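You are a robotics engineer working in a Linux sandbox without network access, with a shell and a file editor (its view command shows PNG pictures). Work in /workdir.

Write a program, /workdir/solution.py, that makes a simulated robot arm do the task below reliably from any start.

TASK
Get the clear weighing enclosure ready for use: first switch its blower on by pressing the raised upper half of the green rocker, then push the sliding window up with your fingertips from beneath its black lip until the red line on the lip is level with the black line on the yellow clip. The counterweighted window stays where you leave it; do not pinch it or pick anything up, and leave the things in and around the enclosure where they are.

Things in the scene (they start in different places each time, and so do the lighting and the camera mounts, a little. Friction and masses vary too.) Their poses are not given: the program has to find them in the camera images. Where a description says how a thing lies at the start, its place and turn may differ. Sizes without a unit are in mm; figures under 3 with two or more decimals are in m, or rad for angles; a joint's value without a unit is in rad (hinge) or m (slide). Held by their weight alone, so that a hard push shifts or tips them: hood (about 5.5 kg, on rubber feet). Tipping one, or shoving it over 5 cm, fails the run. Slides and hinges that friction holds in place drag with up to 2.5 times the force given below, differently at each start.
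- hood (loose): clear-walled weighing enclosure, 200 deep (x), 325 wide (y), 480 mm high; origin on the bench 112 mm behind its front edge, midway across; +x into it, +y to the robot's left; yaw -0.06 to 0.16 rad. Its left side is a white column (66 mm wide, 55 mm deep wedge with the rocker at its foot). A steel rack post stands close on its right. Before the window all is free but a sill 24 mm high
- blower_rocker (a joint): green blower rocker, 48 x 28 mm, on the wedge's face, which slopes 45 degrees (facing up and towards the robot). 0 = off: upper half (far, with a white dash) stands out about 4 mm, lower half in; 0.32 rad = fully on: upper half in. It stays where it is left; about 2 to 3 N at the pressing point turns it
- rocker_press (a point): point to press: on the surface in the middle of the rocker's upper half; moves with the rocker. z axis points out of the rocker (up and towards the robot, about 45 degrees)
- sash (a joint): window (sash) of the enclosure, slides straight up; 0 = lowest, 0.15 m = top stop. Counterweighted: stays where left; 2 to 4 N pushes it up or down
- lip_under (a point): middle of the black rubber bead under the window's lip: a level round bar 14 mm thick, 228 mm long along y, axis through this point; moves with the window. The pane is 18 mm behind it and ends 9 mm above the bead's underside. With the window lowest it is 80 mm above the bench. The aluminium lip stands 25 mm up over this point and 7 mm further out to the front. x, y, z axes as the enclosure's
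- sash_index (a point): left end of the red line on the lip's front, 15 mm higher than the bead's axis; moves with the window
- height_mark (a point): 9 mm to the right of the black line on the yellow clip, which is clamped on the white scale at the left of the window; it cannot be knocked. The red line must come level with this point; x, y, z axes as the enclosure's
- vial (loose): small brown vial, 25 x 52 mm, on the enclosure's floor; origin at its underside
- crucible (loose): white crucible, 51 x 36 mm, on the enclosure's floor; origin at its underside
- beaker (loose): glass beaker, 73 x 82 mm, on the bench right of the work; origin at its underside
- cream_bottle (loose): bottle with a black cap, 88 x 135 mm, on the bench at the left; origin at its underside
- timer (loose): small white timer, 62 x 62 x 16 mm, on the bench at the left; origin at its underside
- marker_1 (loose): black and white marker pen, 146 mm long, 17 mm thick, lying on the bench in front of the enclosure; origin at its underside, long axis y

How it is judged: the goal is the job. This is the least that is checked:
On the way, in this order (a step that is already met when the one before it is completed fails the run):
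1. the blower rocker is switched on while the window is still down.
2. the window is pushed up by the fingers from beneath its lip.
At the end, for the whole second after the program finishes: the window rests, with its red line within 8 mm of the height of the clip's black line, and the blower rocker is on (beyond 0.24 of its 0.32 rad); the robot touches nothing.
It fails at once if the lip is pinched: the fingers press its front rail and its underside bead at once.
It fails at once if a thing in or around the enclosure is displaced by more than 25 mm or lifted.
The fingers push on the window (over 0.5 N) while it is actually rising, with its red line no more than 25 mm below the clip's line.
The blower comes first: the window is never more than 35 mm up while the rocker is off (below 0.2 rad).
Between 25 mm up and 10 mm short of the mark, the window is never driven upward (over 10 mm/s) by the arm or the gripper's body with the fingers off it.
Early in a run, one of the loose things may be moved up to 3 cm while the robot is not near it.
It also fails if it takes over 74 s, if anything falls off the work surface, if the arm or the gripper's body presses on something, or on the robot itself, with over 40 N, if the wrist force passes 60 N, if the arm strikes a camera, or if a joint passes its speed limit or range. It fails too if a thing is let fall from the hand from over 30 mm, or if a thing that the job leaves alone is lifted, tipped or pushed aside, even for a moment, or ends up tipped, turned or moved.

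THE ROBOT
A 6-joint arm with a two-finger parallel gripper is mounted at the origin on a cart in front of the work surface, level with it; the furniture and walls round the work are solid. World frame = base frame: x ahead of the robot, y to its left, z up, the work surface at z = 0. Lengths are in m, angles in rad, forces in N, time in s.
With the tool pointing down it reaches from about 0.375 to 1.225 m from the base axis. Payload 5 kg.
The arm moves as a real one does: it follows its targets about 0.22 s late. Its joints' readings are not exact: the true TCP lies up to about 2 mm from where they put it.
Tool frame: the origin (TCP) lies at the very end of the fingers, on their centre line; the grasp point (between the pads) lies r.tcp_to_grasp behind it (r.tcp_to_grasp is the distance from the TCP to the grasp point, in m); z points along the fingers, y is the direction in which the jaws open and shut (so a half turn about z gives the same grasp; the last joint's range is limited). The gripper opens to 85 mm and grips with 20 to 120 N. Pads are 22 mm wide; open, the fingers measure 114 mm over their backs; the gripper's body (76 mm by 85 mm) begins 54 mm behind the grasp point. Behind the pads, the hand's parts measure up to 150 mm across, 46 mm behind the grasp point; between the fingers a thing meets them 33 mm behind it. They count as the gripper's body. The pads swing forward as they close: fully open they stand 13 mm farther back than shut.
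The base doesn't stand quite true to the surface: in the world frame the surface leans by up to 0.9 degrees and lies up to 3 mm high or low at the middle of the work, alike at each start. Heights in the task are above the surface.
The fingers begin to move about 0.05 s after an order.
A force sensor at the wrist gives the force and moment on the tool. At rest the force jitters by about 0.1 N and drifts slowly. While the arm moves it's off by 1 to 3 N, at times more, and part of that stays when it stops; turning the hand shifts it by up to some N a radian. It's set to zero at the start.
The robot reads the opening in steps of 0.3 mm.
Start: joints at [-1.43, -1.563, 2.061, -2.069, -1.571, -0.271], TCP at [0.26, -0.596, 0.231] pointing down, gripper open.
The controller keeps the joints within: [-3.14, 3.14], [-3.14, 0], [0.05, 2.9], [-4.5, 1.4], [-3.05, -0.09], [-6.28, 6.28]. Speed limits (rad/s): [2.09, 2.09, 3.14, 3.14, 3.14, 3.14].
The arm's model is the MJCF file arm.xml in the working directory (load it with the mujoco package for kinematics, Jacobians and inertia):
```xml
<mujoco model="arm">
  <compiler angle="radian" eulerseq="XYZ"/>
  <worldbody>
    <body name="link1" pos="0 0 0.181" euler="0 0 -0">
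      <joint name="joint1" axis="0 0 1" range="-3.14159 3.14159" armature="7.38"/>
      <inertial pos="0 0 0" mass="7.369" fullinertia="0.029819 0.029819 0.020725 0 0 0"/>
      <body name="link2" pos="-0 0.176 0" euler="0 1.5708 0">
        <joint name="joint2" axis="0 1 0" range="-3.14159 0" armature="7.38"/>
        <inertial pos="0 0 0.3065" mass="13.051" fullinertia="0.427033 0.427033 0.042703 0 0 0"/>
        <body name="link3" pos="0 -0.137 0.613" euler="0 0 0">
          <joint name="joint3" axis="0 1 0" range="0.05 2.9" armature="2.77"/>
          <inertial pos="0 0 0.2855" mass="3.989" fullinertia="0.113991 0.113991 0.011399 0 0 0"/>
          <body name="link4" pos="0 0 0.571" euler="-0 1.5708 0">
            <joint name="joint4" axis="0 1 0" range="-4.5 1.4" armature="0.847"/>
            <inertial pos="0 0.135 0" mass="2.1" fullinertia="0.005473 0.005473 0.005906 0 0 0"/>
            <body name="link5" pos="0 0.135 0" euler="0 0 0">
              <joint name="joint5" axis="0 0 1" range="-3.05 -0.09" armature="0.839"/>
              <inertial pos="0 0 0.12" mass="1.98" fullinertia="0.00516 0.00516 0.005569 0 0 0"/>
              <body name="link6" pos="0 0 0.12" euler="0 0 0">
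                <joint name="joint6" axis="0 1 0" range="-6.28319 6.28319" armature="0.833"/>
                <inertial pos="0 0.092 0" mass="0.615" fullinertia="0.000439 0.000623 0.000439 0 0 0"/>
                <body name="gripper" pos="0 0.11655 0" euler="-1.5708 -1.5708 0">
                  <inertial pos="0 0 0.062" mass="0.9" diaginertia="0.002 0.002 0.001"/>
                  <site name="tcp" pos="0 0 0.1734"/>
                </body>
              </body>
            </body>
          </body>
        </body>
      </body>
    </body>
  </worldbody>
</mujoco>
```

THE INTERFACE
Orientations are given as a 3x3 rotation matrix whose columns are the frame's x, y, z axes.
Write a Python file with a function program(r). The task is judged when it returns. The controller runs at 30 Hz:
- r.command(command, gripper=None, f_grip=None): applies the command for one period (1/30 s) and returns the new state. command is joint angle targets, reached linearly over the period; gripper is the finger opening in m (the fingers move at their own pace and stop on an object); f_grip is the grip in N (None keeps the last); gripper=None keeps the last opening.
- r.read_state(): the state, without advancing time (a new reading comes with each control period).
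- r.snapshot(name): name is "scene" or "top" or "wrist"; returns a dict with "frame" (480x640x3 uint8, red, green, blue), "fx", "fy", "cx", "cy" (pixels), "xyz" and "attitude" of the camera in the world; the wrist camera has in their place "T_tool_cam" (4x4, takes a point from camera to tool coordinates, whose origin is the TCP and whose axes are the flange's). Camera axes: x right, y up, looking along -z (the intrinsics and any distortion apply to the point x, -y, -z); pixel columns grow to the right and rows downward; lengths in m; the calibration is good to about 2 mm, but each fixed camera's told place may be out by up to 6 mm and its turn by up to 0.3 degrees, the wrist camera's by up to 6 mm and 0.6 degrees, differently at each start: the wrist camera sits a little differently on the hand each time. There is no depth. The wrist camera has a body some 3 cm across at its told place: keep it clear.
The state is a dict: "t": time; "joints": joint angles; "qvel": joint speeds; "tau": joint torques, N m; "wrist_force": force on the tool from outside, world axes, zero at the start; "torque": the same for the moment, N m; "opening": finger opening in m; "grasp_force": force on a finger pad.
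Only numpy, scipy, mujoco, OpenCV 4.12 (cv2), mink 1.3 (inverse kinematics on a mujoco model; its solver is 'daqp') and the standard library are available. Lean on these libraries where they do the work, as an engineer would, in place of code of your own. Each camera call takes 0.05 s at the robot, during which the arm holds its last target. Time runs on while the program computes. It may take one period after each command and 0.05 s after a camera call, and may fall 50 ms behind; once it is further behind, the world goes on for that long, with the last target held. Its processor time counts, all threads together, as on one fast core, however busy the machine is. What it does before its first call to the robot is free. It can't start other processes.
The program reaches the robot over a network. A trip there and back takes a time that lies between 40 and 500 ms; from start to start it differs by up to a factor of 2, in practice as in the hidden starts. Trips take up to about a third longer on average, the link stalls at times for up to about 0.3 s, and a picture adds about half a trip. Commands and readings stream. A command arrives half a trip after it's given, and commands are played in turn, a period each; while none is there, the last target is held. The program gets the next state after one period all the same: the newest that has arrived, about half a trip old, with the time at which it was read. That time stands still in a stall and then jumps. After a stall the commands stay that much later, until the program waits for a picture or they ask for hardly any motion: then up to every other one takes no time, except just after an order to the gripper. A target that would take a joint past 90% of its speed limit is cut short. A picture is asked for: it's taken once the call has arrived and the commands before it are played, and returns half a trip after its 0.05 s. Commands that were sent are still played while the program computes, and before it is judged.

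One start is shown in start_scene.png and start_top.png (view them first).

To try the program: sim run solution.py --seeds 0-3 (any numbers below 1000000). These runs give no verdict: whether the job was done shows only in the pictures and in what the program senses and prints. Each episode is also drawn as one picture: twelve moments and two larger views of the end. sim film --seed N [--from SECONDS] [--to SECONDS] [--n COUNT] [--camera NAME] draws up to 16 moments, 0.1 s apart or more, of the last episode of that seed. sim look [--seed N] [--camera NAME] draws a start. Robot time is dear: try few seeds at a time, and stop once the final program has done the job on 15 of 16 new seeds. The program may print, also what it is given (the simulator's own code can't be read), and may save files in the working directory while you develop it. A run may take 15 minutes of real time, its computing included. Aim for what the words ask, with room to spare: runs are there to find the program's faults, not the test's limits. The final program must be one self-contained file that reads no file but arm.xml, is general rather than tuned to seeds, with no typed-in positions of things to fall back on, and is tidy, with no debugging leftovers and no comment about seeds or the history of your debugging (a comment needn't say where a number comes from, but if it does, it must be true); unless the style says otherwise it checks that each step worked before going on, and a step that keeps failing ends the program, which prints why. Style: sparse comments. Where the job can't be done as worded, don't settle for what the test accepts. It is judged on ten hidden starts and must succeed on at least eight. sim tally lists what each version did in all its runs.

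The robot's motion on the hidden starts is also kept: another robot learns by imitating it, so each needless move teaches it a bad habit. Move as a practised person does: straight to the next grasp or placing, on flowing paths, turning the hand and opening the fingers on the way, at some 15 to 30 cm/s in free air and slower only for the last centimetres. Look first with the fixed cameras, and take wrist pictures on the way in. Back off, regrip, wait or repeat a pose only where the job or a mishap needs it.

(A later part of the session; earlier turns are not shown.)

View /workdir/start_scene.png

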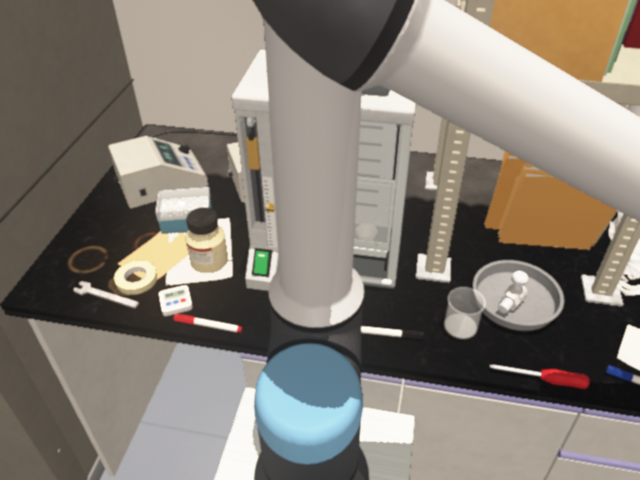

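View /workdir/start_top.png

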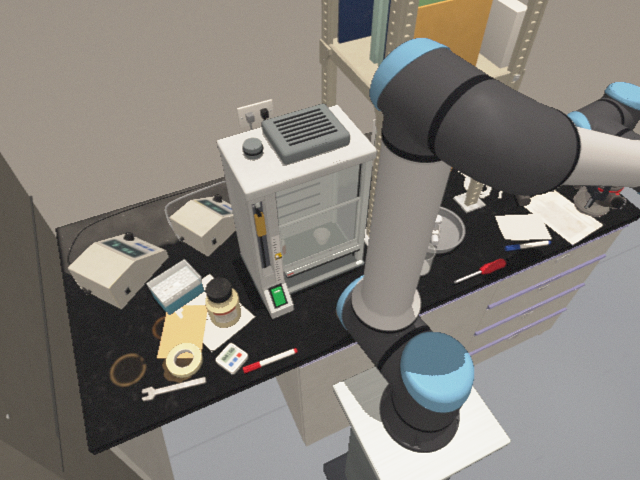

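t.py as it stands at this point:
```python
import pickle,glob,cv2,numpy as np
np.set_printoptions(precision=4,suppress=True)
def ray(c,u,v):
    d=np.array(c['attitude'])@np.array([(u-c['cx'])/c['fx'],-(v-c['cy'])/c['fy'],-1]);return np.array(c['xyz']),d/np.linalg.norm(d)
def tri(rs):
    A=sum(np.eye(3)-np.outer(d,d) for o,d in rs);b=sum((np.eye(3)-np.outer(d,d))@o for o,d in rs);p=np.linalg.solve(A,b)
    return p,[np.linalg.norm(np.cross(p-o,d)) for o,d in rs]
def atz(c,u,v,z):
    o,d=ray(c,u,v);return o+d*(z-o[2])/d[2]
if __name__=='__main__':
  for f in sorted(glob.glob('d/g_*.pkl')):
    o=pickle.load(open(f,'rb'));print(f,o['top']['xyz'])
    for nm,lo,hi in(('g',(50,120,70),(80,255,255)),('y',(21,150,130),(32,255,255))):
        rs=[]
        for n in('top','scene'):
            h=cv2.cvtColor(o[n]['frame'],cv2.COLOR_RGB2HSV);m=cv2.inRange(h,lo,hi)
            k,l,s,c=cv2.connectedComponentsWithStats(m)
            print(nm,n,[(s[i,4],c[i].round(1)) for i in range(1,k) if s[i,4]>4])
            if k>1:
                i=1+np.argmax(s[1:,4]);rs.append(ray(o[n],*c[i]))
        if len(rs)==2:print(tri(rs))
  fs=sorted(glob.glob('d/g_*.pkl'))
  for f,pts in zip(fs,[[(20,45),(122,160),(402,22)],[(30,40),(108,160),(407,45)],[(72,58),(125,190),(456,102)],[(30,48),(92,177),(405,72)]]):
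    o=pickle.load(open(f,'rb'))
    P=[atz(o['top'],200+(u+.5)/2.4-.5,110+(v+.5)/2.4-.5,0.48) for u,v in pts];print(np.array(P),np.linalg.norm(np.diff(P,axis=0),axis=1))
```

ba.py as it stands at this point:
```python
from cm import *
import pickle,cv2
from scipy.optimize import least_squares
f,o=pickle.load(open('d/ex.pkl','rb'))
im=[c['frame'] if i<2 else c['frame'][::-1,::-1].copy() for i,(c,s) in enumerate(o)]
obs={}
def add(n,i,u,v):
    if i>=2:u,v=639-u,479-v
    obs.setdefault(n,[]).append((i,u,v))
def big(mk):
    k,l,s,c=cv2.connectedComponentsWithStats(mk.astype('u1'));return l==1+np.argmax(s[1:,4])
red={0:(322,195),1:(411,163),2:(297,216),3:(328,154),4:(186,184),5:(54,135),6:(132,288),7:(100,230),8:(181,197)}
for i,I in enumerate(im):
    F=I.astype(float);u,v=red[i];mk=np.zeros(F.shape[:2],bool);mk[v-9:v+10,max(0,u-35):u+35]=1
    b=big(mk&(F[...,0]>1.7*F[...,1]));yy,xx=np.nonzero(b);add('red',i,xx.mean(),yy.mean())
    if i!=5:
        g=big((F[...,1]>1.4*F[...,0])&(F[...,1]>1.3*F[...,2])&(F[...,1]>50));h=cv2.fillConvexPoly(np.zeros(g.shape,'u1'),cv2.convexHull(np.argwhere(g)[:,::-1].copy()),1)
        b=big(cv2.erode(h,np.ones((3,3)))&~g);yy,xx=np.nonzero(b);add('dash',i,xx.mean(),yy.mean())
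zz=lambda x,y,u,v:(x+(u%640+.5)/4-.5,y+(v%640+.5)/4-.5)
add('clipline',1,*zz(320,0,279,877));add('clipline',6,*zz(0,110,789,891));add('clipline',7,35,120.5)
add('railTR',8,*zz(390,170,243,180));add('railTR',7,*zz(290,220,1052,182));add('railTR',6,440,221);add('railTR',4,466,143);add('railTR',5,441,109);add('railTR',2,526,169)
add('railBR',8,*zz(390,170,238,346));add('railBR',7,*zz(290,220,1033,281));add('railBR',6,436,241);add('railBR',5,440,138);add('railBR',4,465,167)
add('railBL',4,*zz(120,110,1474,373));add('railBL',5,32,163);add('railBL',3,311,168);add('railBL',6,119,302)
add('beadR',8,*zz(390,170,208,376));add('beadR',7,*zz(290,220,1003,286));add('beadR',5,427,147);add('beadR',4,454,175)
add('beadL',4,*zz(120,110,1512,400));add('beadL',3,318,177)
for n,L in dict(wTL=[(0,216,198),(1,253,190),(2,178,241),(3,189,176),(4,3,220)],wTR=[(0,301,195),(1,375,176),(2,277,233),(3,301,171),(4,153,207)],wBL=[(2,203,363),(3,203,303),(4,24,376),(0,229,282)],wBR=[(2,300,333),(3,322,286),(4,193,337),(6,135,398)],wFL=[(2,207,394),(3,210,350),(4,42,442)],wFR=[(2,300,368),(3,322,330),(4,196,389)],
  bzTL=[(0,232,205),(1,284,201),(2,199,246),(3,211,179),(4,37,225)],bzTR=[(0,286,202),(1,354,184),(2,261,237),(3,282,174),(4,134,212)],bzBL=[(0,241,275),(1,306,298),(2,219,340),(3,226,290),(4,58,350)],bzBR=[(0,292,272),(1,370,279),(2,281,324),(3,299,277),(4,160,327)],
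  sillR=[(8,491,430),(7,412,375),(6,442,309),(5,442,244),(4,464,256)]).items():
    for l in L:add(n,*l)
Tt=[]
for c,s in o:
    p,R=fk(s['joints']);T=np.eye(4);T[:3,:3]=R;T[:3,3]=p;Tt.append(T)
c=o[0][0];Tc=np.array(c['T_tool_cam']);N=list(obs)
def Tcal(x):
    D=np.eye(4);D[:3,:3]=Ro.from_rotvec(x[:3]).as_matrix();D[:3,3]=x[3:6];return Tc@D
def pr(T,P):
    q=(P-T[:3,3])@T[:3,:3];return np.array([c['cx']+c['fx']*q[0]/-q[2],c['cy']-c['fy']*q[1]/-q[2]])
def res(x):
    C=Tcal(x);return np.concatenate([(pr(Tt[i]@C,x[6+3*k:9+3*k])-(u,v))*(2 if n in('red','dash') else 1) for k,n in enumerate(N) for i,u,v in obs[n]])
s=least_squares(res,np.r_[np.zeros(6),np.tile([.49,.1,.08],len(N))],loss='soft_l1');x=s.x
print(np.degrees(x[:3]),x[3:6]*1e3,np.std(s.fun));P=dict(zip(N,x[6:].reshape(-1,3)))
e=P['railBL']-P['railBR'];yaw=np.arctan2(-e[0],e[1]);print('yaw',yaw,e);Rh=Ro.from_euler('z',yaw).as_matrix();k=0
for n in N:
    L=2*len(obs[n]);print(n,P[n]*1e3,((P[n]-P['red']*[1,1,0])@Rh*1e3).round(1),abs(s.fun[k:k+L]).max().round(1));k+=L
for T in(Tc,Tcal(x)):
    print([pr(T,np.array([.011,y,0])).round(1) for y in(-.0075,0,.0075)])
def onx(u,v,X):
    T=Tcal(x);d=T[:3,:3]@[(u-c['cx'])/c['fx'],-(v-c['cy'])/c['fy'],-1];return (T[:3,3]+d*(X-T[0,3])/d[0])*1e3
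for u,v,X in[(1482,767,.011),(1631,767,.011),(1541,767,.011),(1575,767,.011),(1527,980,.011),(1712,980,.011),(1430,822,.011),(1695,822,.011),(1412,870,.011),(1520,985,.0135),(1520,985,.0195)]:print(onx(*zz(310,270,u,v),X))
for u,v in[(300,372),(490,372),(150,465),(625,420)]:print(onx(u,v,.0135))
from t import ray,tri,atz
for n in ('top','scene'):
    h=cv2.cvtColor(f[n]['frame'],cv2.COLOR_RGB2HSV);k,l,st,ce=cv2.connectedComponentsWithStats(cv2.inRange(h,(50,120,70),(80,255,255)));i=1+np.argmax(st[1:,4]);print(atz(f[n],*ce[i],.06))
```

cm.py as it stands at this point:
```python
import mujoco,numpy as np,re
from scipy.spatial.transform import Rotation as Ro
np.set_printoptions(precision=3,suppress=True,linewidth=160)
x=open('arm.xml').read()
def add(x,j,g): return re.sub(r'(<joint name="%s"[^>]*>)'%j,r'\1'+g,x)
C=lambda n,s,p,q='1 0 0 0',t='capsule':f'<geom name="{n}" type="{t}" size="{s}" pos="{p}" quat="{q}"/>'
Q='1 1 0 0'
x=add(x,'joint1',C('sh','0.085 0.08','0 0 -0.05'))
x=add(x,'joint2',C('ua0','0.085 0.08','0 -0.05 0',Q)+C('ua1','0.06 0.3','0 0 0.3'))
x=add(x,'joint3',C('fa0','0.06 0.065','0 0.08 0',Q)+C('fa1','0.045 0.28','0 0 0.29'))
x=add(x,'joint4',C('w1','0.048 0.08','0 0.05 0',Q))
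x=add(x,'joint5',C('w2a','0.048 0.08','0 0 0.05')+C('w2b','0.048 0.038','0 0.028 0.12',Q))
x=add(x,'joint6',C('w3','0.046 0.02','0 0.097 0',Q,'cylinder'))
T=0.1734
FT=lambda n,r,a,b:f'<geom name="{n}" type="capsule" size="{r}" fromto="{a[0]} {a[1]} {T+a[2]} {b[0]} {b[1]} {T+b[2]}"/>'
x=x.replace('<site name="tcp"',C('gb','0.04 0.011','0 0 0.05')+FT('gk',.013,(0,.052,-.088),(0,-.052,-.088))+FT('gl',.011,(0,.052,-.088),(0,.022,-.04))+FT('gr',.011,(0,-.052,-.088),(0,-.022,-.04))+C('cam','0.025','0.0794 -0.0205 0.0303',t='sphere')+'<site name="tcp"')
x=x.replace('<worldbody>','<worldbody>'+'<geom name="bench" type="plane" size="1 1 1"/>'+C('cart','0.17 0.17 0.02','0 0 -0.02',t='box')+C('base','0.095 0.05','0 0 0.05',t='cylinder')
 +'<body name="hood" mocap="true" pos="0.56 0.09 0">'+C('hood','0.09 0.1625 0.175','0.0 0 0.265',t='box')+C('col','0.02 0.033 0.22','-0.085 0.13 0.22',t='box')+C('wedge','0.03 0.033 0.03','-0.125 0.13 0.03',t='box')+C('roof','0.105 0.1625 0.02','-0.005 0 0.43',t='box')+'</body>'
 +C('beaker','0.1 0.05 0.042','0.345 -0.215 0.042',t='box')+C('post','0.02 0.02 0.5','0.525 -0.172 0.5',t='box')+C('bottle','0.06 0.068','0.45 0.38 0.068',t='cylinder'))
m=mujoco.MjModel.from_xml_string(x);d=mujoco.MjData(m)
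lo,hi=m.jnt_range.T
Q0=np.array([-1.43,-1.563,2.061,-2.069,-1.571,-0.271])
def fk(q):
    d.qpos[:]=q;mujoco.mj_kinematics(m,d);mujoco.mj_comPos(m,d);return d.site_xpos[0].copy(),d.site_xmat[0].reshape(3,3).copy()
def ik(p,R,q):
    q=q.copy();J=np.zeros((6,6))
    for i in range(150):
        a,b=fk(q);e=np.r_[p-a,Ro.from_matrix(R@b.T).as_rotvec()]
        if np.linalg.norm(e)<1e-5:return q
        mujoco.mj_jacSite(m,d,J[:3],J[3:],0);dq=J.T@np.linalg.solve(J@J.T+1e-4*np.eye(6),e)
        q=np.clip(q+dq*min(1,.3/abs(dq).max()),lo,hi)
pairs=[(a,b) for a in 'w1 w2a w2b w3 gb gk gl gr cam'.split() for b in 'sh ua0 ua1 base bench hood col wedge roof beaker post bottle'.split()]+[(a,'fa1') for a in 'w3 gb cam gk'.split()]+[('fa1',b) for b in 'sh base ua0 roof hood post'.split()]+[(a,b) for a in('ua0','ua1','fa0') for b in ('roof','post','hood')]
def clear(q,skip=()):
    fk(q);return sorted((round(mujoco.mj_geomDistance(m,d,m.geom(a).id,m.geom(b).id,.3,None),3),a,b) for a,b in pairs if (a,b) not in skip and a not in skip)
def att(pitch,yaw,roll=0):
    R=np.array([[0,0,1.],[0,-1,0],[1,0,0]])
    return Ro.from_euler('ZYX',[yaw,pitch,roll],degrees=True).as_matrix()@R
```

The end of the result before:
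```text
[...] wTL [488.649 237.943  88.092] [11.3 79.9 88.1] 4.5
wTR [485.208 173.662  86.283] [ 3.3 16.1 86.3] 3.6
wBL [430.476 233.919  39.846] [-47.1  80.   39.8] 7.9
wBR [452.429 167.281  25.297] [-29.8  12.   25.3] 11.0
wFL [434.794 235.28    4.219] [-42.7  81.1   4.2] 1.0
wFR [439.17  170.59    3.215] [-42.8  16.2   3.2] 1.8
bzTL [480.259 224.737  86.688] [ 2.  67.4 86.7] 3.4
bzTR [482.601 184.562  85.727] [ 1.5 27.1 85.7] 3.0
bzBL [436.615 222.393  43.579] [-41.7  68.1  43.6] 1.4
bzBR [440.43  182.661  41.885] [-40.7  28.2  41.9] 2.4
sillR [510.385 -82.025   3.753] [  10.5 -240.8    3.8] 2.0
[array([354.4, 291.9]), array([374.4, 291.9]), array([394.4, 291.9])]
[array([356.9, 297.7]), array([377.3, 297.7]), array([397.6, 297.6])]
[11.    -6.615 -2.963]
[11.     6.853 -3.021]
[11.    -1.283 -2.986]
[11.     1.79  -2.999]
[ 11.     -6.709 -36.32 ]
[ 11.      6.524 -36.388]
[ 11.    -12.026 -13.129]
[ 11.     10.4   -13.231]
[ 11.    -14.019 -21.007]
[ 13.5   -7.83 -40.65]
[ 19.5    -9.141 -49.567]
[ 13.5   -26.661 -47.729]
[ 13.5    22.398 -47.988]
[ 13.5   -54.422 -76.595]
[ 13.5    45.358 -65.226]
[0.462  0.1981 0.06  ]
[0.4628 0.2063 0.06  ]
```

```bash
cd /workdir; sed -i 's/^Tt=\[\]/for n in ("wBL","wBR","wTL","wTR","beadL"):del obs[n]\nTt=[]/' ba.py; python ba.py; python - <<'E'
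s=open('ba.py').read()
s=s.replace("for i,u,v in obs[n]])","for i,u,v in obs[n]]+[5*(pr(C,np.array([.011,0,0]))-(378.7,301.3))])")
exec(s)
E
```

```text
[ 0.006 -0.52  -0.051] [-2.269  1.673 -2.392] 1.09089349201448
yaw 0.07135708727149305 [-0.016  0.227  0.002]
red [482.829 157.447  97.484] [ 0.   0.  97.5] 1.5
dash [462.452 204.292  83.939] [-17.   48.2  83.9] 1.6
clipline [480.586 182.883 176.77 ] [ -0.4  25.5 176.8] 1.8
railTR [501.806 -59.819 103.78 ] [   3.4 -218.1  103.8] 2.3
railBR [500.87  -60.437  85.472] [   2.5 -218.6   85.5] 3.3
railBL [484.636 166.688  87.539] [ 2.5  9.1 87.5] 2.9
beadR [505.462 -54.62   79.745] [   7.5 -213.1   79.7] 1.5
wFL [434.655 235.346   4.316] [-42.5  81.1   4.3] 0.9
wFR [439.317 170.535   3.11 ] [-42.5  16.2   3.1] 1.8
bzTL [480.024 224.797  86.944] [ 2.  67.4 86.9] 3.5
bzTR [482.393 184.574  85.945] [ 1.5 27.1 85.9] 3.1
bzBL [436.433 222.43   43.756] [-41.6  68.1  43.8] 1.3
bzBR [440.24  182.678  42.064] [-40.7  28.2  42.1] 2.4
sillR [510.507 -82.174   3.814] [  10.5 -241.     3.8] 1.9
[array([354.4, 291.9]), array([374.4, 291.9]), array([394.4, 291.9])]
[array([357.3, 297.2]), array([377.6, 297.2]), array([397.9, 297.1])]
[11.    -6.779 -3.358]
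[11.     6.689 -3.414]
[11.    -1.447 -3.38 ]
[11.     1.626 -3.393]
[ 11.     -6.899 -36.705]
[ 11.      6.334 -36.774]
[ 11.    -12.196 -13.521]
[ 11.     10.229 -13.622]
[ 11.    -14.196 -21.396]
[ 13.5    -8.025 -41.034]
[ 19.5    -9.345 -49.949]
[ 13.5   -26.857 -48.108]
[ 13.5    22.201 -48.375]
[ 13.5   -54.627 -76.953]
[ 13.5    45.16  -65.618]
[0.462  0.1981 0.06  ]
[0.4628 0.2063 0.06  ]
[-0.167 -0.533 -0.098] [-2.371  3.3   -4.073] 1.209800501023201
yaw 0.0673421423160531 [-0.015  0.226  0.002]
red [483.791 157.052  96.136] [ 0.   0.  96.1] 2.1
dash [463.346 204.024  82.68 ] [-17.2  48.2  82.7] 2.8
clipline [481.939 182.695 175.764] [ -0.1  25.7 175.8] 2.5
railTR [501.793 -59.476 102.607] [   3.4 -217.2  102.6] 2.5
railBR [500.953 -60.07   84.4  ] [   2.5 -217.8   84.4] 3.2
railBL [485.698 166.115  86.057] [ 2.5  8.9 86.1] 2.7
beadR [505.444 -54.262  78.72 ] [   7.4 -212.3   78.7] 1.3
wFL [436.624 234.876   2.099] [-41.8  80.8   2.1] 1.4
wFR [441.051 169.923   1.111] [-41.8  15.7   1.1] 1.7
bzTL [481.547 224.387  85.316] [ 2.3 67.3 85.3] 3.2
bzTR [483.742 184.289  84.504] [ 1.8 27.2 84.5] 2.9
bzBL [437.967 222.056  41.887] [-41.3  67.9  41.9] 2.0
bzBR [441.617 182.27   40.408] [-40.4  28.   40.4] 2.7
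sillR [510.487 -81.533   3.321] [  10.6 -239.8    3.3] 1.9
[array([354.4, 291.9]), array([374.4, 291.9]), array([394.4, 291.9])]
[array([357.9, 301. ]), array([378.5, 300.9]), array([399. , 300.9])]
[11.    -6.731 -0.306]
[11.     6.848 -0.388]
[11.    -1.355 -0.339]
[11.     1.744 -0.358]
[ 11.     -6.845 -33.786]
[ 11.      6.517 -33.876]
[ 11.    -12.194 -10.49 ]
[ 11.     10.426 -10.631]
[ 11.    -14.212 -18.392]
[ 13.5    -7.973 -38.092]
[ 19.5    -9.288 -46.948]
[ 13.5   -27.01  -45.184]
[ 13.5    22.569 -45.524]
[ 13.5   -55.154 -74.233]
[ 13.5    45.798 -62.921]
[0.462  0.1981 0.06  ]
[0.4628 0.2063 0.06  ]
```

```bash
cd /workdir; cat > cm2.py <<'E'
import mujoco,numpy as np,re
from scipy.spatial.transform import Rotation as Ro
np.set_printoptions(precision=3,suppress=True,linewidth=200)
x=open('/workdir/arm.xml').read()
def add(x,j,g): return re.sub(r'(<joint name="%s"[^>]*>)'%j,r'\1'+g,x)
C=lambda n,s,p,q='1 0 0 0',t='capsule':f'<geom name="{n}" type="{t}" size="{s}" pos="{p}" quat="{q}"/>'
Q='1 1 0 0';T=.1734
F=lambda n,r,a,b,z=0:f'<geom name="{n}" type="capsule" size="{r/1e3}" fromto="{a[0]/1e3} {a[1]/1e3} {z+a[2]/1e3} {b[0]/1e3} {b[1]/1e3} {z+b[2]/1e3}"/>'
def B(n,X,Y,Z,z=0):
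    a=np.array([X,Y,Z])/1e3;c=a.mean(1)+[0,0,z];s=abs(a[:,1]-a[:,0])/2
    return C(n,' '.join(map(str,s)),' '.join(map(str,c)),t='box')
x=add(x,'joint1',C('sh','0.085 0.08','0 0 -0.05'))
x=add(x,'joint2',C('ua0','0.085 0.08','0 -0.05 0',Q)+C('ua1','0.06 0.3','0 0 0.3'))
x=add(x,'joint3',C('fa0','0.06 0.065','0 0.08 0',Q)+C('fa1','0.045 0.28','0 0 0.29'))
x=add(x,'joint4',C('w1','0.048 0.08','0 0.05 0',Q))
x=add(x,'joint5',C('w2a','0.048 0.08','0 0 0.05')+C('w2b','0.048 0.038','0 0.028 0.12',Q))
x=add(x,'joint6',C('w3','0.046 0.02','0 0.097 0',Q,'cylinder'))
g=B('pad',(-11,11),(-8,8),(-37.5,0),T)+B('back',(-8,8),(-14.3,14.3),(-40,-6),T)+B('spring',(-19.5,19.5),(-14,14),(-100,-38),T)+B('fol',(-12,12),(-31,31),(-50,-31),T)
g+=F('gl',11,(0,52,-88),(0,22,-42),T)+F('gr',11,(0,-52,-88),(0,-22,-42),T)+F('gk',13,(0,-50,-88),(0,50,-88),T)+B('gb',(-30,30),(-43,43),(-135,-85),T)+C('gc','0.039 0.04','0 0 0.04',t='cylinder')+B('gn',(-38,38),(-20,20),(-135,-80),T)
g+=C('cam','0.022','0.0794 -0.0205 0.0303',t='sphere')
x=x.replace('<site name="tcp"',g+'<site name="tcp"')
h=B('col',(6,200),(15,83),(0,440))+B('clip',(-8,8),(14,38),(130,230))+B('wfoot',(-42,10),(15,82),(0,36))+C('wedge','0.038 0.033 0.019','-0.003 0.0485 0.048','0.9239 0 -0.3827 0',t='box')+C('rock','0.024 0.014 0.006','-0.022 0.048 0.066','0.9239 0 -0.3827 0',t='box')
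h+=B('roof',(2,200),(-245,84),(410,445))+B('sill',(5,200),(-242,15),(0,24))+B('rpost',(10,40),(-244,-220),(0,440))
sash=F('bead',7,(7.5,3,80),(7.5,-212,80))+B('rail',(0,25),(-218,10),(84,105))+B('pane',(22,30),(-225,15),(82,440))
x=x.replace('<worldbody>','<worldbody><geom name="bench" type="plane" size="1 1 1" pos="0 0 0.018"/>'+C('base','0.095 0.05','0 0 0.05',t='cylinder')
 +'<body name="hood" mocap="true">'+h+'</body><body name="sash" mocap="true">'+sash+'</body>'
 +B('beaker',(255,440),(-270,-172),(0,84))+B('post',(500,550),(-195,-150),(0,1000))+B('rack',(500,800),(-700,-150),(0,1000))+C('bottle','0.06 0.068','0.44 0.38 0.068',t='cylinder'))
m=mujoco.MjModel.from_xml_string(x);d=mujoco.MjData(m)
lo,hi=m.jnt_range.T
Q0=np.array([-1.43,-1.563,2.061,-2.069,-1.571,-0.271])
def place(x,y,yaw,s=0):
    d.mocap_pos[:]=[[x,y,0],[x,y,s]];d.mocap_quat[:]=[np.cos(yaw/2),0,0,np.sin(yaw/2)]
    return np.array([x,y,0]),Ro.from_euler('z',yaw).as_matrix()
def fk(q):
    d.qpos[:]=q;mujoco.mj_kinematics(m,d);return d.site_xpos[0].copy(),d.site_xmat[0].reshape(3,3).copy()
def ik(p,R,q,lim=True):
    q=q.copy();J=np.zeros((6,6))
    for i in range(60):
        a,b=fk(q);mujoco.mj_comPos(m,d);qq=np.zeros(4);mujoco.mju_mat2Quat(qq,(R@b.T).ravel());w=np.zeros(3);mujoco.mju_quat2Vel(w,qq,1);e=np.r_[p-a,w]
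        if np.linalg.norm(e)<1e-5:return q
        mujoco.mj_jacSite(m,d,J[:3],J[3:],0);dq=J.T@np.linalg.solve(J@J.T+1e-5*np.eye(6),e)
        q=q+dq*min(1,.3/abs(dq).max())
        if lim:q=np.clip(q,lo,hi)
G='pad back spring fol gl gr gk gb gc gn cam'.split();H='col clip wfoot wedge rock roof sill rpost bead rail pane'.split()
pairs=[(a,b) for a in G+'w1 w2a w2b w3'.split() for b in H+'bench beaker post rack bottle'.split()]+[(a,b) for a in 'w1 w2a w2b w3 cam gc'.split() for b in 'sh ua0 ua1 base'.split()]+[(a,'fa1') for a in 'w3 gb cam gk'.split()]+[('fa1',b) for b in 'sh base ua0 roof pane rack'.split()]+[(a,b) for a in('ua0','ua1','fa0') for b in ('roof','rack','pane')]
ids=[(m.geom(a).id,m.geom(b).id) for a,b in pairs];I=np.array(ids)
def clear(q,skip=(),mx=.05):
    fk(q);near=np.linalg.norm(d.geom_xpos[I[:,0]]-d.geom_xpos[I[:,1]],axis=1)-m.geom_rbound[I].sum(1)<mx;near|=I[:,1]==0
    return sorted([(round(1e3*mujoco.mj_geomDistance(m,d,*ids[k],mx,None),1),*pairs[k]) for k in np.nonzero(near)[0] if pairs[k] not in skip])
def att(pitch,yaw,roll=0):
    return Ro.from_euler('ZYX',[yaw,pitch,roll],degrees=True).as_matrix()@np.array([[0,0,1.],[0,-1,0],[1,0,0]])
def under(Rl,depth):
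    "TCP (x,z) relative to the bead axis with the pads touching it `depth` from their end, and contact normal slope"
    V=np.array([[a,b,c] for a in(-.011,.011) for b in(-.008,.008) for c in(0,)])@Rl.T
    t=Rl[[0,2],2];t=t/np.linalg.norm(t);n=np.array([-t[1],t[0]])
    v=V[np.argmax(V[:,[0,2]]@n)][[0,2]]
    return -.007*n+depth*t-v,np.degrees(np.arctan2(n[0],n[1]))
E
cat > s5.py <<'E'
from cm2 import *
import sys
from multiprocessing import Pool
def job(a):
  (rx,ry,psi),fam=a
  Rh=Ro.from_euler('z',psi).as_matrix();o,Rh=place(*(np.array([rx-.006,ry,0])-Rh@[-.026,.048,0])[:2],psi);out=[]
  for Y in ((-.04,-.06,-.08,-.1,-.12) if fam<0 else (-.1,-.13,-.16,-.19)):
   for yaw in ((-15,-22,-29,-36,-43) if fam<0 else (20,26,32,38,44,50)):
    for pitch in ((30,35,40,45,50) if fam<0 else (15,22,29,36,43)):
     q=np.array([0,-1.1,2.7,-4,-1.9,0.]) if fam<0 else np.array([-1.2,-1.5,2.7,-2,-.6,-2.])
     for roll in (0,15,30):
      Rl=att(pitch,yaw,roll*fam);xz,sl=under(Rl,.007)
      q1=ik(o+Rh@[.0075+xz[0],Y,.076+xz[1]],Rh@Rl,q)
      if q1 is None:break
      q=q1;c=clear(q,[('pad','bead'),('pad','rail'),('back','bead'),('back','rail'),('pad','pane'),('pad','sill'),('pad','bench')],.03)
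      if q[2]<2.87 and q[3]>-4.45 and c[0][0]>4:out.append((round(sl-min(c[0][0],12)*1.5,1),round(sl),Y,pitch,yaw,roll*fam,q[2].round(2),c[:2]))
  return a,sorted(out)[:3]
for a,r in Pool(4).map(job,[(h,f) for h in[(.397,.181,0.),(.403,.18,.1),(.375,.239,-.05),(.433,.154,.16),(.425,.27,-.05),(.42,.21,.05),(.47,.16,.15),(.46,.21,0)] for f in(-1,1)]):
    print(a)
    for l in r:print('   ',*l)
E
time python s5.py
```

```text
((0.397, 0.181, 0.0), -1)
((0.397, 0.181, 0.0), 1)
    25.7 35 -0.19 29 38 15 2.84 [(6.3, 'gb', 'beaker'), (8.3, 'fol', 'rail')]
    28.5 35 -0.19 29 38 0 2.84 [(4.4, 'fol', 'rail'), (6.8, 'fol', 'bead')]
    35.2 43 -0.19 36 38 30 2.84 [(5.0, 'spring', 'rail'), (6.7, 'fol', 'bead')]
((0.403, 0.18, 0.1), -1)
((0.403, 0.18, 0.1), 1)
    12.6 25 -0.16 22 32 30 2.86 [(8.6, 'spring', 'bead'), (10.1, 'spring', 'rail')]
    19.5 33 -0.19 29 32 30 2.83 [(9.1, 'spring', 'rail'), (10.1, 'fol', 'bead')]
    20.1 27 -0.13 22 38 30 2.84 [(4.7, 'spring', 'bead'), (7.2, 'spring', 'rail')]
((0.375, 0.239, -0.05), -1)
    24.4 33 -0.06 30 -29 -15 2.83 [(6.0, 'fol', 'bead'), (8.4, 'fol', 'rail')]
    24.4 33 -0.04 30 -29 -15 2.8 [(6.0, 'fol', 'bead'), (8.4, 'fol', 'rail')]
    24.9 39 -0.08 35 -29 -30 2.87 [(9.2, 'spring', 'rail'), (10.1, 'fol', 'bead')]
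((0.375, 0.239, -0.05), 1)
    30.4 41 -0.19 29 50 30 2.85 [(6.9, 'fol', 'rpost'), (7.7, 'fol', 'rail')]
((0.433, 0.154, 0.16), -1)
    39.4 46 -0.1 40 -36 -30 2.86 [(4.4, 'spring', 'rail'), (5.0, 'fol', 'bead')]
((0.433, 0.154, 0.16), 1)
    12.6 25 -0.13 22 32 30 2.8 [(8.6, 'spring', 'bead'), (9.2, 'w2b', 'beaker')]
    12.6 25 -0.1 22 32 30 2.85 [(8.6, 'spring', 'bead'), (10.1, 'spring', 'rail')]
    20.9 33 -0.16 29 32 30 2.77 [(8.2, 'spring', 'rail'), (8.4, 'spring', 'bead')]
((0.425, 0.27, -0.05), -1)
    12.9 31 -0.04 30 -15 -30 2.77 [(12.3, 'w2a', 'bench'), (15.1, 'fol', 'rail')]
    13.9 32 -0.08 30 -22 -30 2.78 [(13.8, 'spring', 'rail'), (14.0, 'fol', 'bead')]
    13.9 32 -0.06 30 -22 -30 2.75 [(13.8, 'spring', 'rail'), (14.0, 'fol', 'bead')]
((0.425, 0.27, -0.05), 1)
    39.7 49 -0.19 36 50 30 2.86 [(5.9, 'fol', 'rail'), (6.1, 'spring', 'rail')]
((0.42, 0.21, 0.05), -1)
    19.1 37 -0.04 35 -22 -30 2.85 [(13.2, 'spring', 'rail'), (13.7, 'fol', 'bead')]
    24.1 42 -0.04 40 -22 -30 2.86 [(12.4, 'spring', 'rail'), (13.1, 'fol', 'rail')]
    24.9 39 -0.06 35 -29 -30 2.83 [(9.2, 'spring', 'rail'), (10.1, 'fol', 'bead')]
((0.42, 0.21, 0.05), 1)
    13.6 27 -0.19 22 38 15 2.82 [(9.0, 'w3', 'beaker'), (9.7, 'fol', 'rpost')]
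    16.5 27 -0.19 22 38 0 2.82 [(7.1, 'fol', 'rail'), (7.1, 'w3', 'beaker')]
    19.3 27 -0.19 22 38 30 2.82 [(5.2, 'w3', 'beaker'), (6.5, 'fol', 'rpost')]
((0.47, 0.16, 0.15), -1)
    24.1 42 -0.1 40 -22 -30 2.85 [(12.4, 'spring', 'rail'), (13.1, 'fol', 'rail')]
    24.1 42 -0.08 40 -22 -30 2.85 [(12.4, 'spring', 'rail'), (13.1, 'fol', 'rail')]
    24.1 42 -0.06 40 -22 -30 2.84 [(12.4, 'spring', 'rail'), (13.1, 'fol', 'rail')]
((0.47, 0.16, 0.15), 1)
    6.2 24 -0.13 22 26 30 2.85 [(12.3, 'spring', 'bead'), (13.2, 'fol', 'bead')]
    10.2 23 -0.16 22 20 15 2.86 [(8.7, 'w2a', 'ua0'), (9.9, 'fol', 'bead')]
    12.5 23 -0.16 22 20 30 2.86 [(7.2, 'w2a', 'ua0'), (14.8, 'w2b', 'beaker')]
((0.46, 0.21, 0), -1)
    17.9 36 -0.04 35 -15 -30 2.82 [(13.6, 'fol', 'rail'), (15.5, 'spring', 'rail')]
    18.7 33 -0.08 30 -29 -30 2.76 [(9.8, 'spring', 'rail'), (10.2, 'spring', 'bead')]
    18.7 33 -0.06 30 -29 -30 2.74 [(9.8, 'spring', 'rail'), (10.2, 'spring', 'bead')]
((0.46, 0.21, 0), 1)
    16.5 27 -0.19 22 38 0 2.83 [(7.1, 'fol', 'rail'), (7.7, 'fol', 'rpost')]
    22.7 35 -0.19 29 38 15 2.84 [(8.3, 'fol', 'rail'), (9.7, 'fol', 'bead')]
    25.7 35 -0.19 29 38 30 2.83 [(6.3, 'spring', 'rail'), (7.7, 'fol', 'bead')]

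real	0m1.660s
user	0m4.446s
sys	0m0.158s
```

```bash
cd /workdir; cat > s6.py <<'E'
from cm2 import *
from multiprocessing import Pool
from scipy.optimize import differential_evolution as de
SK=[('pad','bead'),('pad','rail'),('back','bead'),('back','rail'),('pad','pane'),('pad','sill'),('pad','bench')]
def job(a):
  (rx,ry,psi),fam=a
  Rh=Ro.from_euler('z',psi).as_matrix();o,Rh=place(*(np.array([rx-.006,ry,0])-Rh@[-.026,.048,0])[:2],psi)
  def f(v,show=0):
      Y,pitch,yaw,roll=v
      q=np.array([0,-1.1,2.7,-4,-1.9,0.]) if fam<0 else np.array([-1.2,-1.5,2.7,-2,-.6,-2.])
      Rl=att(pitch,yaw,roll);xz,sl=under(Rl,.007)
      q=ik(o+Rh@[.0075+xz[0],Y,.076+xz[1]],Rh@Rl,q,False)
      if q is None:return 500
      c=clear(q,SK,.02);k=c[0][0] if c else 20
      if show:return round(sl),v,q,c[:4]
      return sl-3*min(k,9)+1500*max(0,q[2]-2.875)+500*max(0,-4.45-q[3])
  r=de(f,[(-.14,-.0),(25,65),(-55,10),(-60,20)] if fam<0 else [(-.2,-.05),(10,60),(10,60),(-20,60)],maxiter=60,popsize=12,seed=1,polish=False)
  return a,f(r.x,1)
for a,r in Pool(4).map(job,[(h,f) for h in[(.397,.181,0.),(.403,.18,.1),(.403,.18,.16),(.375,.239,-.05),(.383,.222,.08),(.433,.154,.16),(.433,.154,0),(.425,.27,-.05),(.42,.21,.05),(.42,.19,.1),(.47,.16,.15),(.46,.21,0)] for f in(-1,1)]):
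    print(a,*r)
E
time python s6.py
```

```text
((0.397, 0.181, 0.0), -1) 34 [ -0.064  27.429 -39.361 -59.443] [ 0.238 -0.785  2.797 -4.442 -2.359 -0.488] [(9.2, 'gk', 'rock'), (9.2, 'w2a', 'bench'), (10.1, 'gr', 'rock'), (10.4, 'spring', 'rail')]
((0.397, 0.181, 0.0), 1) 24 [-0.11  17.823 43.469 59.941] [-1.326 -1.577  2.875 -1.878 -0.593 -1.598] [(9.0, 'spring', 'bead'), (9.1, 'w2b', 'beaker'), (9.3, 'spring', 'rail'), (9.7, 'gk', 'bench')]
((0.403, 0.18, 0.1), -1) 37 [ -0.069  29.111 -42.374 -59.864] [ 0.176 -0.81   2.799 -4.448 -2.26  -0.568] [(9.0, 'spring', 'rail'), (9.3, 'spring', 'bead'), (9.5, 'gk', 'rock'), (10.0, 'gr', 'rock')]
((0.403, 0.18, 0.1), 1) 22 [-0.126 18.264 34.527 57.713] [-1.265 -1.53   2.875 -2.051 -0.504 -1.493] [(9.0, 'w2a', 'beaker'), (9.0, 'w2b', 'beaker'), (11.3, 'gk', 'bench'), (11.7, 'gl', 'bench')]
((0.403, 0.18, 0.16), -1) 39 [ -0.065  31.222 -42.052 -59.498] [ 0.136 -0.836  2.817 -4.448 -2.162 -0.619] [(9.0, 'gk', 'rock'), (9.0, 'spring', 'rail'), (9.4, 'gr', 'rock'), (9.5, 'spring', 'bead')]
((0.403, 0.18, 0.16), 1) 21 [-0.139 18.712 29.172 21.354] [-1.223 -1.481  2.875 -2.214 -0.454 -2.002] [(9.0, 'spring', 'bead'), (9.0, 'w2a', 'beaker'), (9.0, 'w2b', 'beaker'), (9.4, 'fol', 'bead')]
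((0.375, 0.239, -0.05), -1) 29 [ -0.048  25.527 -31.534 -59.792] [ 0.485 -0.808  2.77  -4.306 -2.495 -0.359] [(9.3, 'w2a', 'bench'), (9.4, 'gr', 'wedge'), (10.5, 'gr', 'wfoot'), (11.8, 'fol', 'rail')]
((0.375, 0.239, -0.05), 1) 16 [-0.146 10.084 50.225 11.878] [-1.45  -1.452  2.875 -1.69  -0.724 -2.732] [(2.9, 'fol', 'bead'), (3.1, 'w2b', 'beaker'), (5.5, 'spring', 'bead'), (5.6, 'gl', 'bead')]
((0.383, 0.222, 0.08), -1) 33 [ -0.051  27.731 -35.27  -59.555] [ 0.355 -0.79   2.793 -4.448 -2.33  -0.517] [(9.1, 'w2a', 'bench'), (9.2, 'gr', 'rock'), (9.3, 'gk', 'rock'), (9.5, 'gr', 'wedge')]
((0.383, 0.222, 0.08), 1) 22 [-0.148 17.378 39.366 57.198] [-1.306 -1.562  2.875 -1.889 -0.58  -1.645] [(9.0, 'w2a', 'beaker'), (9.0, 'w2b', 'beaker'), (10.0, 'gk', 'bench'), (10.4, 'gl', 'bench')]
((0.433, 0.154, 0.16), -1) 39 [ -0.05   32.904 -38.045 -59.464] [ 0.02  -0.865  2.814 -4.449 -2.004 -0.734] [(9.1, 'gr', 'rock'), (10.0, 'fol', 'rail'), (10.0, 'spring', 'rail'), (10.1, 'gk', 'rock')]
((0.433, 0.154, 0.16), 1) 20 [-0.05  16.462 35.06  43.944] [-1.048 -1.378  2.875 -2.371 -0.378 -1.536] [(9.0, 'w2a', 'beaker'), (10.9, 'gb', 'bench'), (11.2, 'spring', 'bead'), (12.5, 'fol', 'bead')]
((0.433, 0.154, 0), -1) 35 [ -0.061  28.544 -38.618 -59.793] [ 0.114 -0.815  2.776 -4.446 -2.243 -0.596] [(9.1, 'w2a', 'bench'), (9.4, 'gk', 'rock'), (10.2, 'gr', 'rock'), (10.6, 'spring', 'rail')]
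((0.433, 0.154, 0), 1) 23 [-0.104 18.588 38.694 59.629] [-1.236 -1.497  2.874 -2.166 -0.466 -1.369] [(9.0, 'w2b', 'beaker'), (9.2, 'w2a', 'beaker'), (11.2, 'gk', 'bench'), (11.3, 'spring', 'bead')]
((0.425, 0.27, -0.05), -1) 29 [ -0.051  25.142 -32.384 -57.367] [ 0.495 -0.879  2.669 -4.12  -2.516 -0.293] [(9.0, 'gr', 'wedge'), (9.1, 'w2a', 'bench'), (10.1, 'gr', 'wfoot'), (10.4, 'cam', 'bottle')]
((0.425, 0.27, -0.05), 1) 25 [-0.193 18.292 45.959 59.957] [-1.252 -1.551  2.875 -1.991 -0.532 -1.499] [(9.0, 'w2a', 'beaker'), (9.1, 'back', 'rpost'), (9.4, 'spring', 'rail'), (9.7, 'pad', 'rpost')]
((0.42, 0.21, 0.05), -1) 33 [ -0.039  28.773 -30.477 -59.902] [ 0.272 -0.819  2.772 -4.449 -2.214 -0.621] [(9.0, 'gr', 'wedge'), (9.2, 'fol', 'wedge'), (9.2, 'w2a', 'bench'), (9.6, 'gr', 'rock')]
((0.42, 0.21, 0.05), 1) 23 [-0.16  18.51  36.223 59.738] [-1.241 -1.505  2.874 -2.139 -0.474 -1.387] [(9.0, 'w2a', 'beaker'), (9.0, 'w2b', 'beaker'), (11.0, 'gk', 'bench'), (11.4, 'gl', 'bench')]
((0.42, 0.19, 0.1), -1) 35 [ -0.064  28.676 -39.268 -58.368] [ 0.185 -0.816  2.774 -4.449 -2.228 -0.583] [(9.0, 'w2a', 'bench'), (9.5, 'gk', 'rock'), (10.2, 'gr', 'rock'), (10.3, 'spring', 'rail')]
((0.42, 0.19, 0.1), 1) 20 [-0.07  15.672 40.806 50.879] [-1.075 -1.432  2.875 -2.176 -0.415 -1.564] [(9.0, 'gb', 'bench'), (9.1, 'w2a', 'beaker'), (9.4, 'spring', 'bead'), (9.8, 'gk', 'bench')]
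((0.47, 0.16, 0.15), -1) 36 [ -0.055  30.079 -36.703 -59.986] [ 0.022 -0.852  2.746 -4.45  -2.009 -0.772] [(9.9, 'w2a', 'bench'), (10.6, 'fol', 'rail'), (10.8, 'gk', 'rock'), (10.9, 'spring', 'rail')]
((0.47, 0.16, 0.15), 1) 17 [-0.05  14.361 33.988 34.012] [-0.933 -1.129  2.862 -2.914 -0.271 -1.38 ] [(9.1, 'w2a', 'beaker'), (9.2, 'w2a', 'ua0'), (9.5, 'spring', 'bead'), (9.8, 'gb', 'bench')]
((0.46, 0.21, 0), -1) 32 [ -0.035  29.62  -22.859 -59.991] [ 0.188 -0.844  2.75  -4.449 -2.073 -0.729] [(9.0, 'w2a', 'bench'), (9.9, 'fol', 'rail'), (11.0, 'fol', 'wedge'), (13.7, 'gr', 'wedge')]
((0.46, 0.21, 0), 1) 23 [-0.165 18.413 36.704 59.326] [-1.154 -1.377  2.874 -2.481 -0.389 -1.159] [(9.0, 'w2a', 'beaker'), (9.1, 'w2b', 'beaker'), (10.5, 'w2a', 'ua0'), (11.0, 'gk', 'bench')]

real	0m9.592s
user	0m36.527s
sys	0m0.094s
```

```bash
cd /workdir; cat > t4.py <<'E'
from t import *
cams=pickle.load(open('cams.pkl','rb'))
for s,(u,v) in {0:(48,180),4:(42,198),5:(22,207),11:(33,200),12:(33,198),14:(43,195),15:(50,192),16:(47,183),24:(42,183),30:(43,195),18:(35,185),22:(40,197),35:(25,210),10:(45,188),9:(43,193),28:(28,212)}.items():
    c=cams[s];h=cv2.cvtColor(c['frame'],cv2.COLOR_RGB2HSV);k,l,st,ce=cv2.connectedComponentsWithStats(cv2.inRange(h,(50,120,70),(80,255,255)));i=1+np.argmax(st[1:,4])
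    b=atz(c,u+180,v+90,.13);print(s,b,b-atz(c,*ce[i],.07))
E
python t4.py
```

```text
0 [0.4953 0.3332 0.13  ] [0.0831 0.1149 0.06  ]
4 [0.4703 0.3442 0.13  ] [0.0164 0.156  0.06  ]
5 [0.4527 0.4093 0.13  ] [0.0337 0.1366 0.06  ]
11 [0.4452 0.3807 0.13  ] [0.0368 0.1721 0.06  ]
12 [0.447  0.3655 0.13  ] [0.0196 0.1129 0.06  ]
14 [0.4639 0.3459 0.13  ] [0.0562 0.1299 0.06  ]
15 [0.451  0.3275 0.13  ] [0.0356 0.1314 0.06  ]
16 [0.4713 0.3339 0.13  ] [0.0321 0.1327 0.06  ]
24 [0.4743 0.3438 0.13  ] [0.0203 0.1404 0.06  ]
30 [0.4391 0.3518 0.13  ] [0.0132 0.1954 0.06  ]
18 [0.4713 0.3743 0.13  ] [0.0639 0.1696 0.06  ]
22 [0.4538 0.3635 0.13  ] [0.0764 0.1394 0.06  ]
35 [0.4244 0.4002 0.13  ] [0.0556 0.1597 0.06  ]
10 [0.4934 0.3125 0.13  ] [0.05   0.1082 0.06  ]
9 [0.4421 0.3587 0.13  ] [0.0229 0.1763 0.06  ]
28 [0.4345 0.3747 0.13  ] [0.04   0.1576 0.06  ]
```

```bash
cd /workdir; python - <<'E'
s=open('cm2.py').read()
s=s.replace("+C('bottle','0.06 0.068','0.44 0.38 0.068',t='cylinder'))",")").replace("sash=F(","h+=C('bottle','0.05 0.068','-0.01 0.15 0.068',t='cylinder')\nsash=F(")
s+='''
POP=[(.397,.181,0.),(.403,.18,.1),(.395,.18,.16),(.372,.239,-.06),(.38,.222,.1),(.43,.15,.16),(.43,.15,-.06),(.425,.272,-.06),(.425,.272,.1),(.42,.21,.05),(.485,.16,.16),(.47,.15,0),(.465,.22,-.06)]
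def put(rx,ry,psi,s=0):
    Rh=Ro.from_euler('z',psi).as_matrix();return place(*(np.array([rx-.006,ry,0])-Rh@[-.026,.048,0])[:2],psi,s)
'''
open('cm2.py','w').write(s)
E
cat > s7.py <<'E'
from cm2 import *
from scipy.optimize import differential_evolution as de
import sys
SK=[('pad','bead'),('pad','rail'),('back','bead'),('back','rail'),('pad','pane'),('pad','sill'),('pad','bench')]
def f(v,show=0):
  Y,pitch,yaw,roll=v;w=0;q=np.array([0,-1.1,2.7,-4,-1.9,0.])
  for h in POP:
    o,Rh=put(*h)
    Rl=att(pitch,yaw-np.degrees(h[2])*KY,roll);xz,sl=under(Rl,.007);cost=0
    for dx,dz in((0,-.002),(-.004,-.009),(-.024,-.003)):
      q=ik(o+Rh@[.0075+xz[0]+dx,Y,.08+xz[1]+dz],Rh@Rl,q,False)
      if q is None:return 500
      c=[(k-(10 if b in('bench','bottle') or a=='cam' or a[0]=='w' else 0),a,b) for k,a,b in clear(q,SK,.03)];c.sort();k=c[0][0] if c else 20
      if show:print(h,round(sl),q,c[:3])
      cost=max(cost,sl-3*min(k,8)+1500*max(0,q[2]-2.875)+500*max(0,-4.45-q[3]))
    w=max(w,cost)
  return w
KY=float(sys.argv[1])
r=de(f,[(-.11,-.02),(25,55),(-55,-15),(-75,-10)],maxiter=30,popsize=8,seed=1,polish=False)
print(r.x,r.fun);f(r.x,1)
E
python s7.py 0 > o0 & python s7.py 1 >o1; wait; cat o0; head -1 o1
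```

```text
[ -0.036  32.755 -39.046 -23.652] 39.63785436783122
(0.397, 0.181, 0.0) 40 [ 0.294 -0.995  2.805 -4.098 -2.341  0.262] [(0.0, 'gn', 'col'), (2.0, 'cam', 'clip'), (2.3, 'gr', 'rock')]
(0.397, 0.181, 0.0) 40 [ 0.299 -0.958  2.809 -4.135 -2.344  0.266] [(0.0, 'spring', 'wedge'), (0.4, 'gr', 'rock'), (4.5, 'gr', 'wedge')]
(0.397, 0.181, 0.0) 40 [ 0.32  -0.971  2.84  -4.137 -2.358  0.29 ] [(17.1, 'gr', 'rock'), (17.8, 'fol', 'wedge'), (20.0, 'back', 'bench')]
(0.403, 0.18, 0.1) 40 [ 0.233 -0.943  2.814 -4.259 -2.229  0.108] [(0.0, 'back', 'col'), (0.0, 'fol', 'wedge'), (2.0, 'cam', 'clip')]
(0.403, 0.18, 0.1) 40 [ 0.235 -0.904  2.817 -4.3   -2.231  0.11 ] [(0.0, 'gb', 'rock'), (0.4, 'gr', 'rock'), (4.5, 'gr', 'wedge')]
(0.403, 0.18, 0.1) 40 [ 0.246 -0.902  2.851 -4.331 -2.238  0.119] [(17.1, 'gr', 'rock'), (17.8, 'fol', 'wedge'), (20.0, 'back', 'bench')]
(0.395, 0.18, 0.16) 40 [ 0.204 -0.902  2.836 -4.366 -2.163  0.034] [(2.0, 'cam', 'clip'), (2.3, 'gr', 'rock'), (3.1, 'fol', 'bead')]
(0.395, 0.18, 0.16) 40 [ 0.205 -0.859  2.839 -4.411 -2.163  0.035] [(0.4, 'gr', 'rock'), (4.5, 'gr', 'wedge'), (5.4, 'cam', 'clip')]
(0.395, 0.18, 0.16) 40 [ 0.208 -0.844  2.875 -4.461 -2.166  0.038] [(7.100000000000001, 'w1', 'base'), (11.0, 'w1', 'sh'), (11.3, 'w2a', 'ua0')]
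(0.372, 0.239, -0.06) 40 [ 0.52  -1.141  2.76  -3.632 -2.5    0.625] [(0.0, 'back', 'wedge'), (0.0, 'fol', 'rail'), (0.0, 'fol', 'wedge')]
(0.372, 0.239, -0.06) 40 [ 0.527 -1.113  2.764 -3.655 -2.503  0.635] [(0.0, 'fol', 'rock'), (0.4, 'gr', 'rock'), (4.5, 'gr', 'wedge')]
(0.372, 0.239, -0.06) 40 [ 0.561 -1.158  2.787 -3.59  -2.517  0.688] [(17.1, 'gr', 'rock'), (17.8, 'fol', 'wedge'), (20.0, 'back', 'bench')]
(0.38, 0.222, 0.1) 40 [ 0.4   -1.001  2.798 -4.08  -2.345  0.267] [(0.0, 'gb', 'col'), (0.0, 'spring', 'rail'), (2.0, 'cam', 'clip')]
(0.38, 0.222, 0.1) 40 [ 0.404 -0.966  2.801 -4.116 -2.347  0.271] [(0.4, 'gr', 'rock'), (4.5, 'gr', 'wedge'), (5.4, 'cam', 'clip')]
(0.38, 0.222, 0.1) 40 [ 0.426 -0.98   2.832 -4.116 -2.361  0.295] [(17.1, 'gr', 'rock'), (17.8, 'fol', 'wedge'), (20.0, 'back', 'bench')]
(0.43, 0.15, 0.16) 40 [ 0.071 -0.905  2.814 -4.391 -2.059 -0.064] [(0.0, 'fol', 'rail'), (0.0, 'gb', 'col'), (2.0, 'cam', 'clip')]
(0.43, 0.15, 0.16) 40 [ 0.069 -0.864  2.817 -4.436 -2.058 -0.065] [(0.4, 'gr', 'rock'), (4.5, 'gr', 'wedge'), (5.4, 'cam', 'clip')]
(0.43, 0.15, 0.16) 40 [ 0.062 -0.848  2.855 -4.493 -2.052 -0.07 ] [(15.100000000000001, 'w1', 'base'), (17.1, 'gr', 'rock'), (17.8, 'fol', 'wedge')]
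(0.43, 0.15, -0.06) 40 [ 0.194 -1.     2.777 -4.093 -2.314  0.22 ] [(0.0, 'back', 'wedge'), (2.0, 'cam', 'clip'), (2.3, 'gr', 'rock')]
(0.43, 0.15, -0.06) 40 [ 0.198 -0.966  2.78  -4.128 -2.317  0.224] [(0.4, 'gr', 'rock'), (4.5, 'gr', 'wedge'), (5.4, 'cam', 'clip')]
(0.43, 0.15, -0.06) 40 [ 0.216 -0.978  2.813 -4.135 -2.329  0.242] [(0.0, 'fol', 'rock'), (17.1, 'gr', 'rock'), (17.8, 'fol', 'wedge')]
(0.425, 0.272, -0.06) 40 [ 0.526 -1.142  2.65  -3.513 -2.502  0.634] [(2.0, 'cam', 'clip'), (2.3, 'gr', 'rock'), (3.1, 'fol', 'bead')]
(0.425, 0.272, -0.06) 40 [ 0.532 -1.121  2.654 -3.532 -2.505  0.642] [(0.0, 'fol', 'rail'), (0.4, 'gr', 'rock'), (4.5, 'gr', 'wedge')]
(0.425, 0.272, -0.06) 40 [ 0.561 -1.159  2.678 -3.481 -2.516  0.687] [(17.1, 'gr', 'rock'), (17.8, 'fol', 'wedge'), (20.0, 'back', 'bench')]
(0.425, 0.272, 0.1) 40 [ 0.478 -1.065  2.677 -3.833 -2.394  0.355] [(2.0, 'cam', 'clip'), (2.3, 'gr', 'rock'), (3.1, 'fol', 'bead')]
(0.425, 0.272, 0.1) 40 [ 0.482 -1.04   2.681 -3.858 -2.397  0.36 ] [(0.4, 'gr', 'rock'), (4.5, 'gr', 'wedge'), (5.4, 'cam', 'clip')]
(0.425, 0.272, 0.1) 40 [ 0.504 -1.065  2.711 -3.844 -2.41   0.385] [(17.1, 'gr', 'rock'), (17.8, 'fol', 'wedge'), (20.0, 'back', 'bench')]
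(0.42, 0.21, 0.05) 40 [ 0.339 -1.023  2.748 -4.017 -2.338  0.256] [(0.0, 'gb', 'col'), (0.0, 'spring', 'col'), (2.0, 'cam', 'clip')]
(0.42, 0.21, 0.05) 40 [ 0.342 -0.992  2.752 -4.049 -2.34   0.259] [(0.4, 'gr', 'rock'), (4.5, 'gr', 'wedge'), (5.4, 'cam', 'clip')]
(0.42, 0.21, 0.05) 40 [ 0.361 -1.009  2.783 -4.049 -2.352  0.28 ] [(17.1, 'gr', 'rock'), (17.8, 'fol', 'wedge'), (20.0, 'back', 'bench')]
(0.485, 0.16, 0.16) 40 [ 0.09  -0.972  2.715 -4.219 -2.074 -0.05 ] [(0.0, 'back', 'col'), (2.0, 'cam', 'clip'), (2.3, 'gr', 'rock')]
(0.485, 0.16, 0.16) 40 [ 0.089 -0.942  2.719 -4.253 -2.074 -0.051] [(0.4, 'gr', 'rock'), (4.5, 'gr', 'wedge'), (5.4, 'cam', 'clip')]
(0.485, 0.16, 0.16) 40 [ 0.084 -0.947  2.757 -4.288 -2.07  -0.054] [(17.1, 'gr', 'rock'), (17.8, 'fol', 'wedge'), (20.0, 'back', 'bench')]
(0.47, 0.15, 0) 40 [ 0.144 -0.999  2.723 -4.106 -2.237  0.118] [(2.0, 'cam', 'clip'), (2.3, 'gr', 'rock'), (3.1, 'fol', 'bead')]
(0.47, 0.15, 0) 40 [ 0.146 -0.969  2.727 -4.139 -2.239  0.119] [(0.4, 'gr', 'rock'), (4.5, 'gr', 'wedge'), (5.4, 'cam', 'clip')]
(0.47, 0.15, 0) 40 [ 0.156 -0.98   2.761 -4.157 -2.246  0.128] [(17.0, 'gr', 'rock'), (17.8, 'fol', 'wedge'), (20.0, 'back', 'bench')]
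(0.465, 0.22, -0.06) 40 [ 0.362 -1.079  2.655 -3.757 -2.42   0.408] [(2.0, 'cam', 'clip'), (2.3, 'gr', 'rock'), (3.1, 'fol', 'bead')]
(0.465, 0.22, -0.06) 40 [ 0.367 -1.056  2.659 -3.781 -2.423  0.413] [(0.4, 'gr', 'rock'), (4.5, 'gr', 'wedge'), (5.4, 'cam', 'clip')]
(0.465, 0.22, -0.06) 40 [ 0.389 -1.084  2.688 -3.76  -2.435  0.442] [(17.1, 'gr', 'rock'), (17.8, 'fol', 'wedge'), (20.0, 'back', 'bench')]
[ -0.072  33.253 -37.553 -74.596] 49.124430169857405
```

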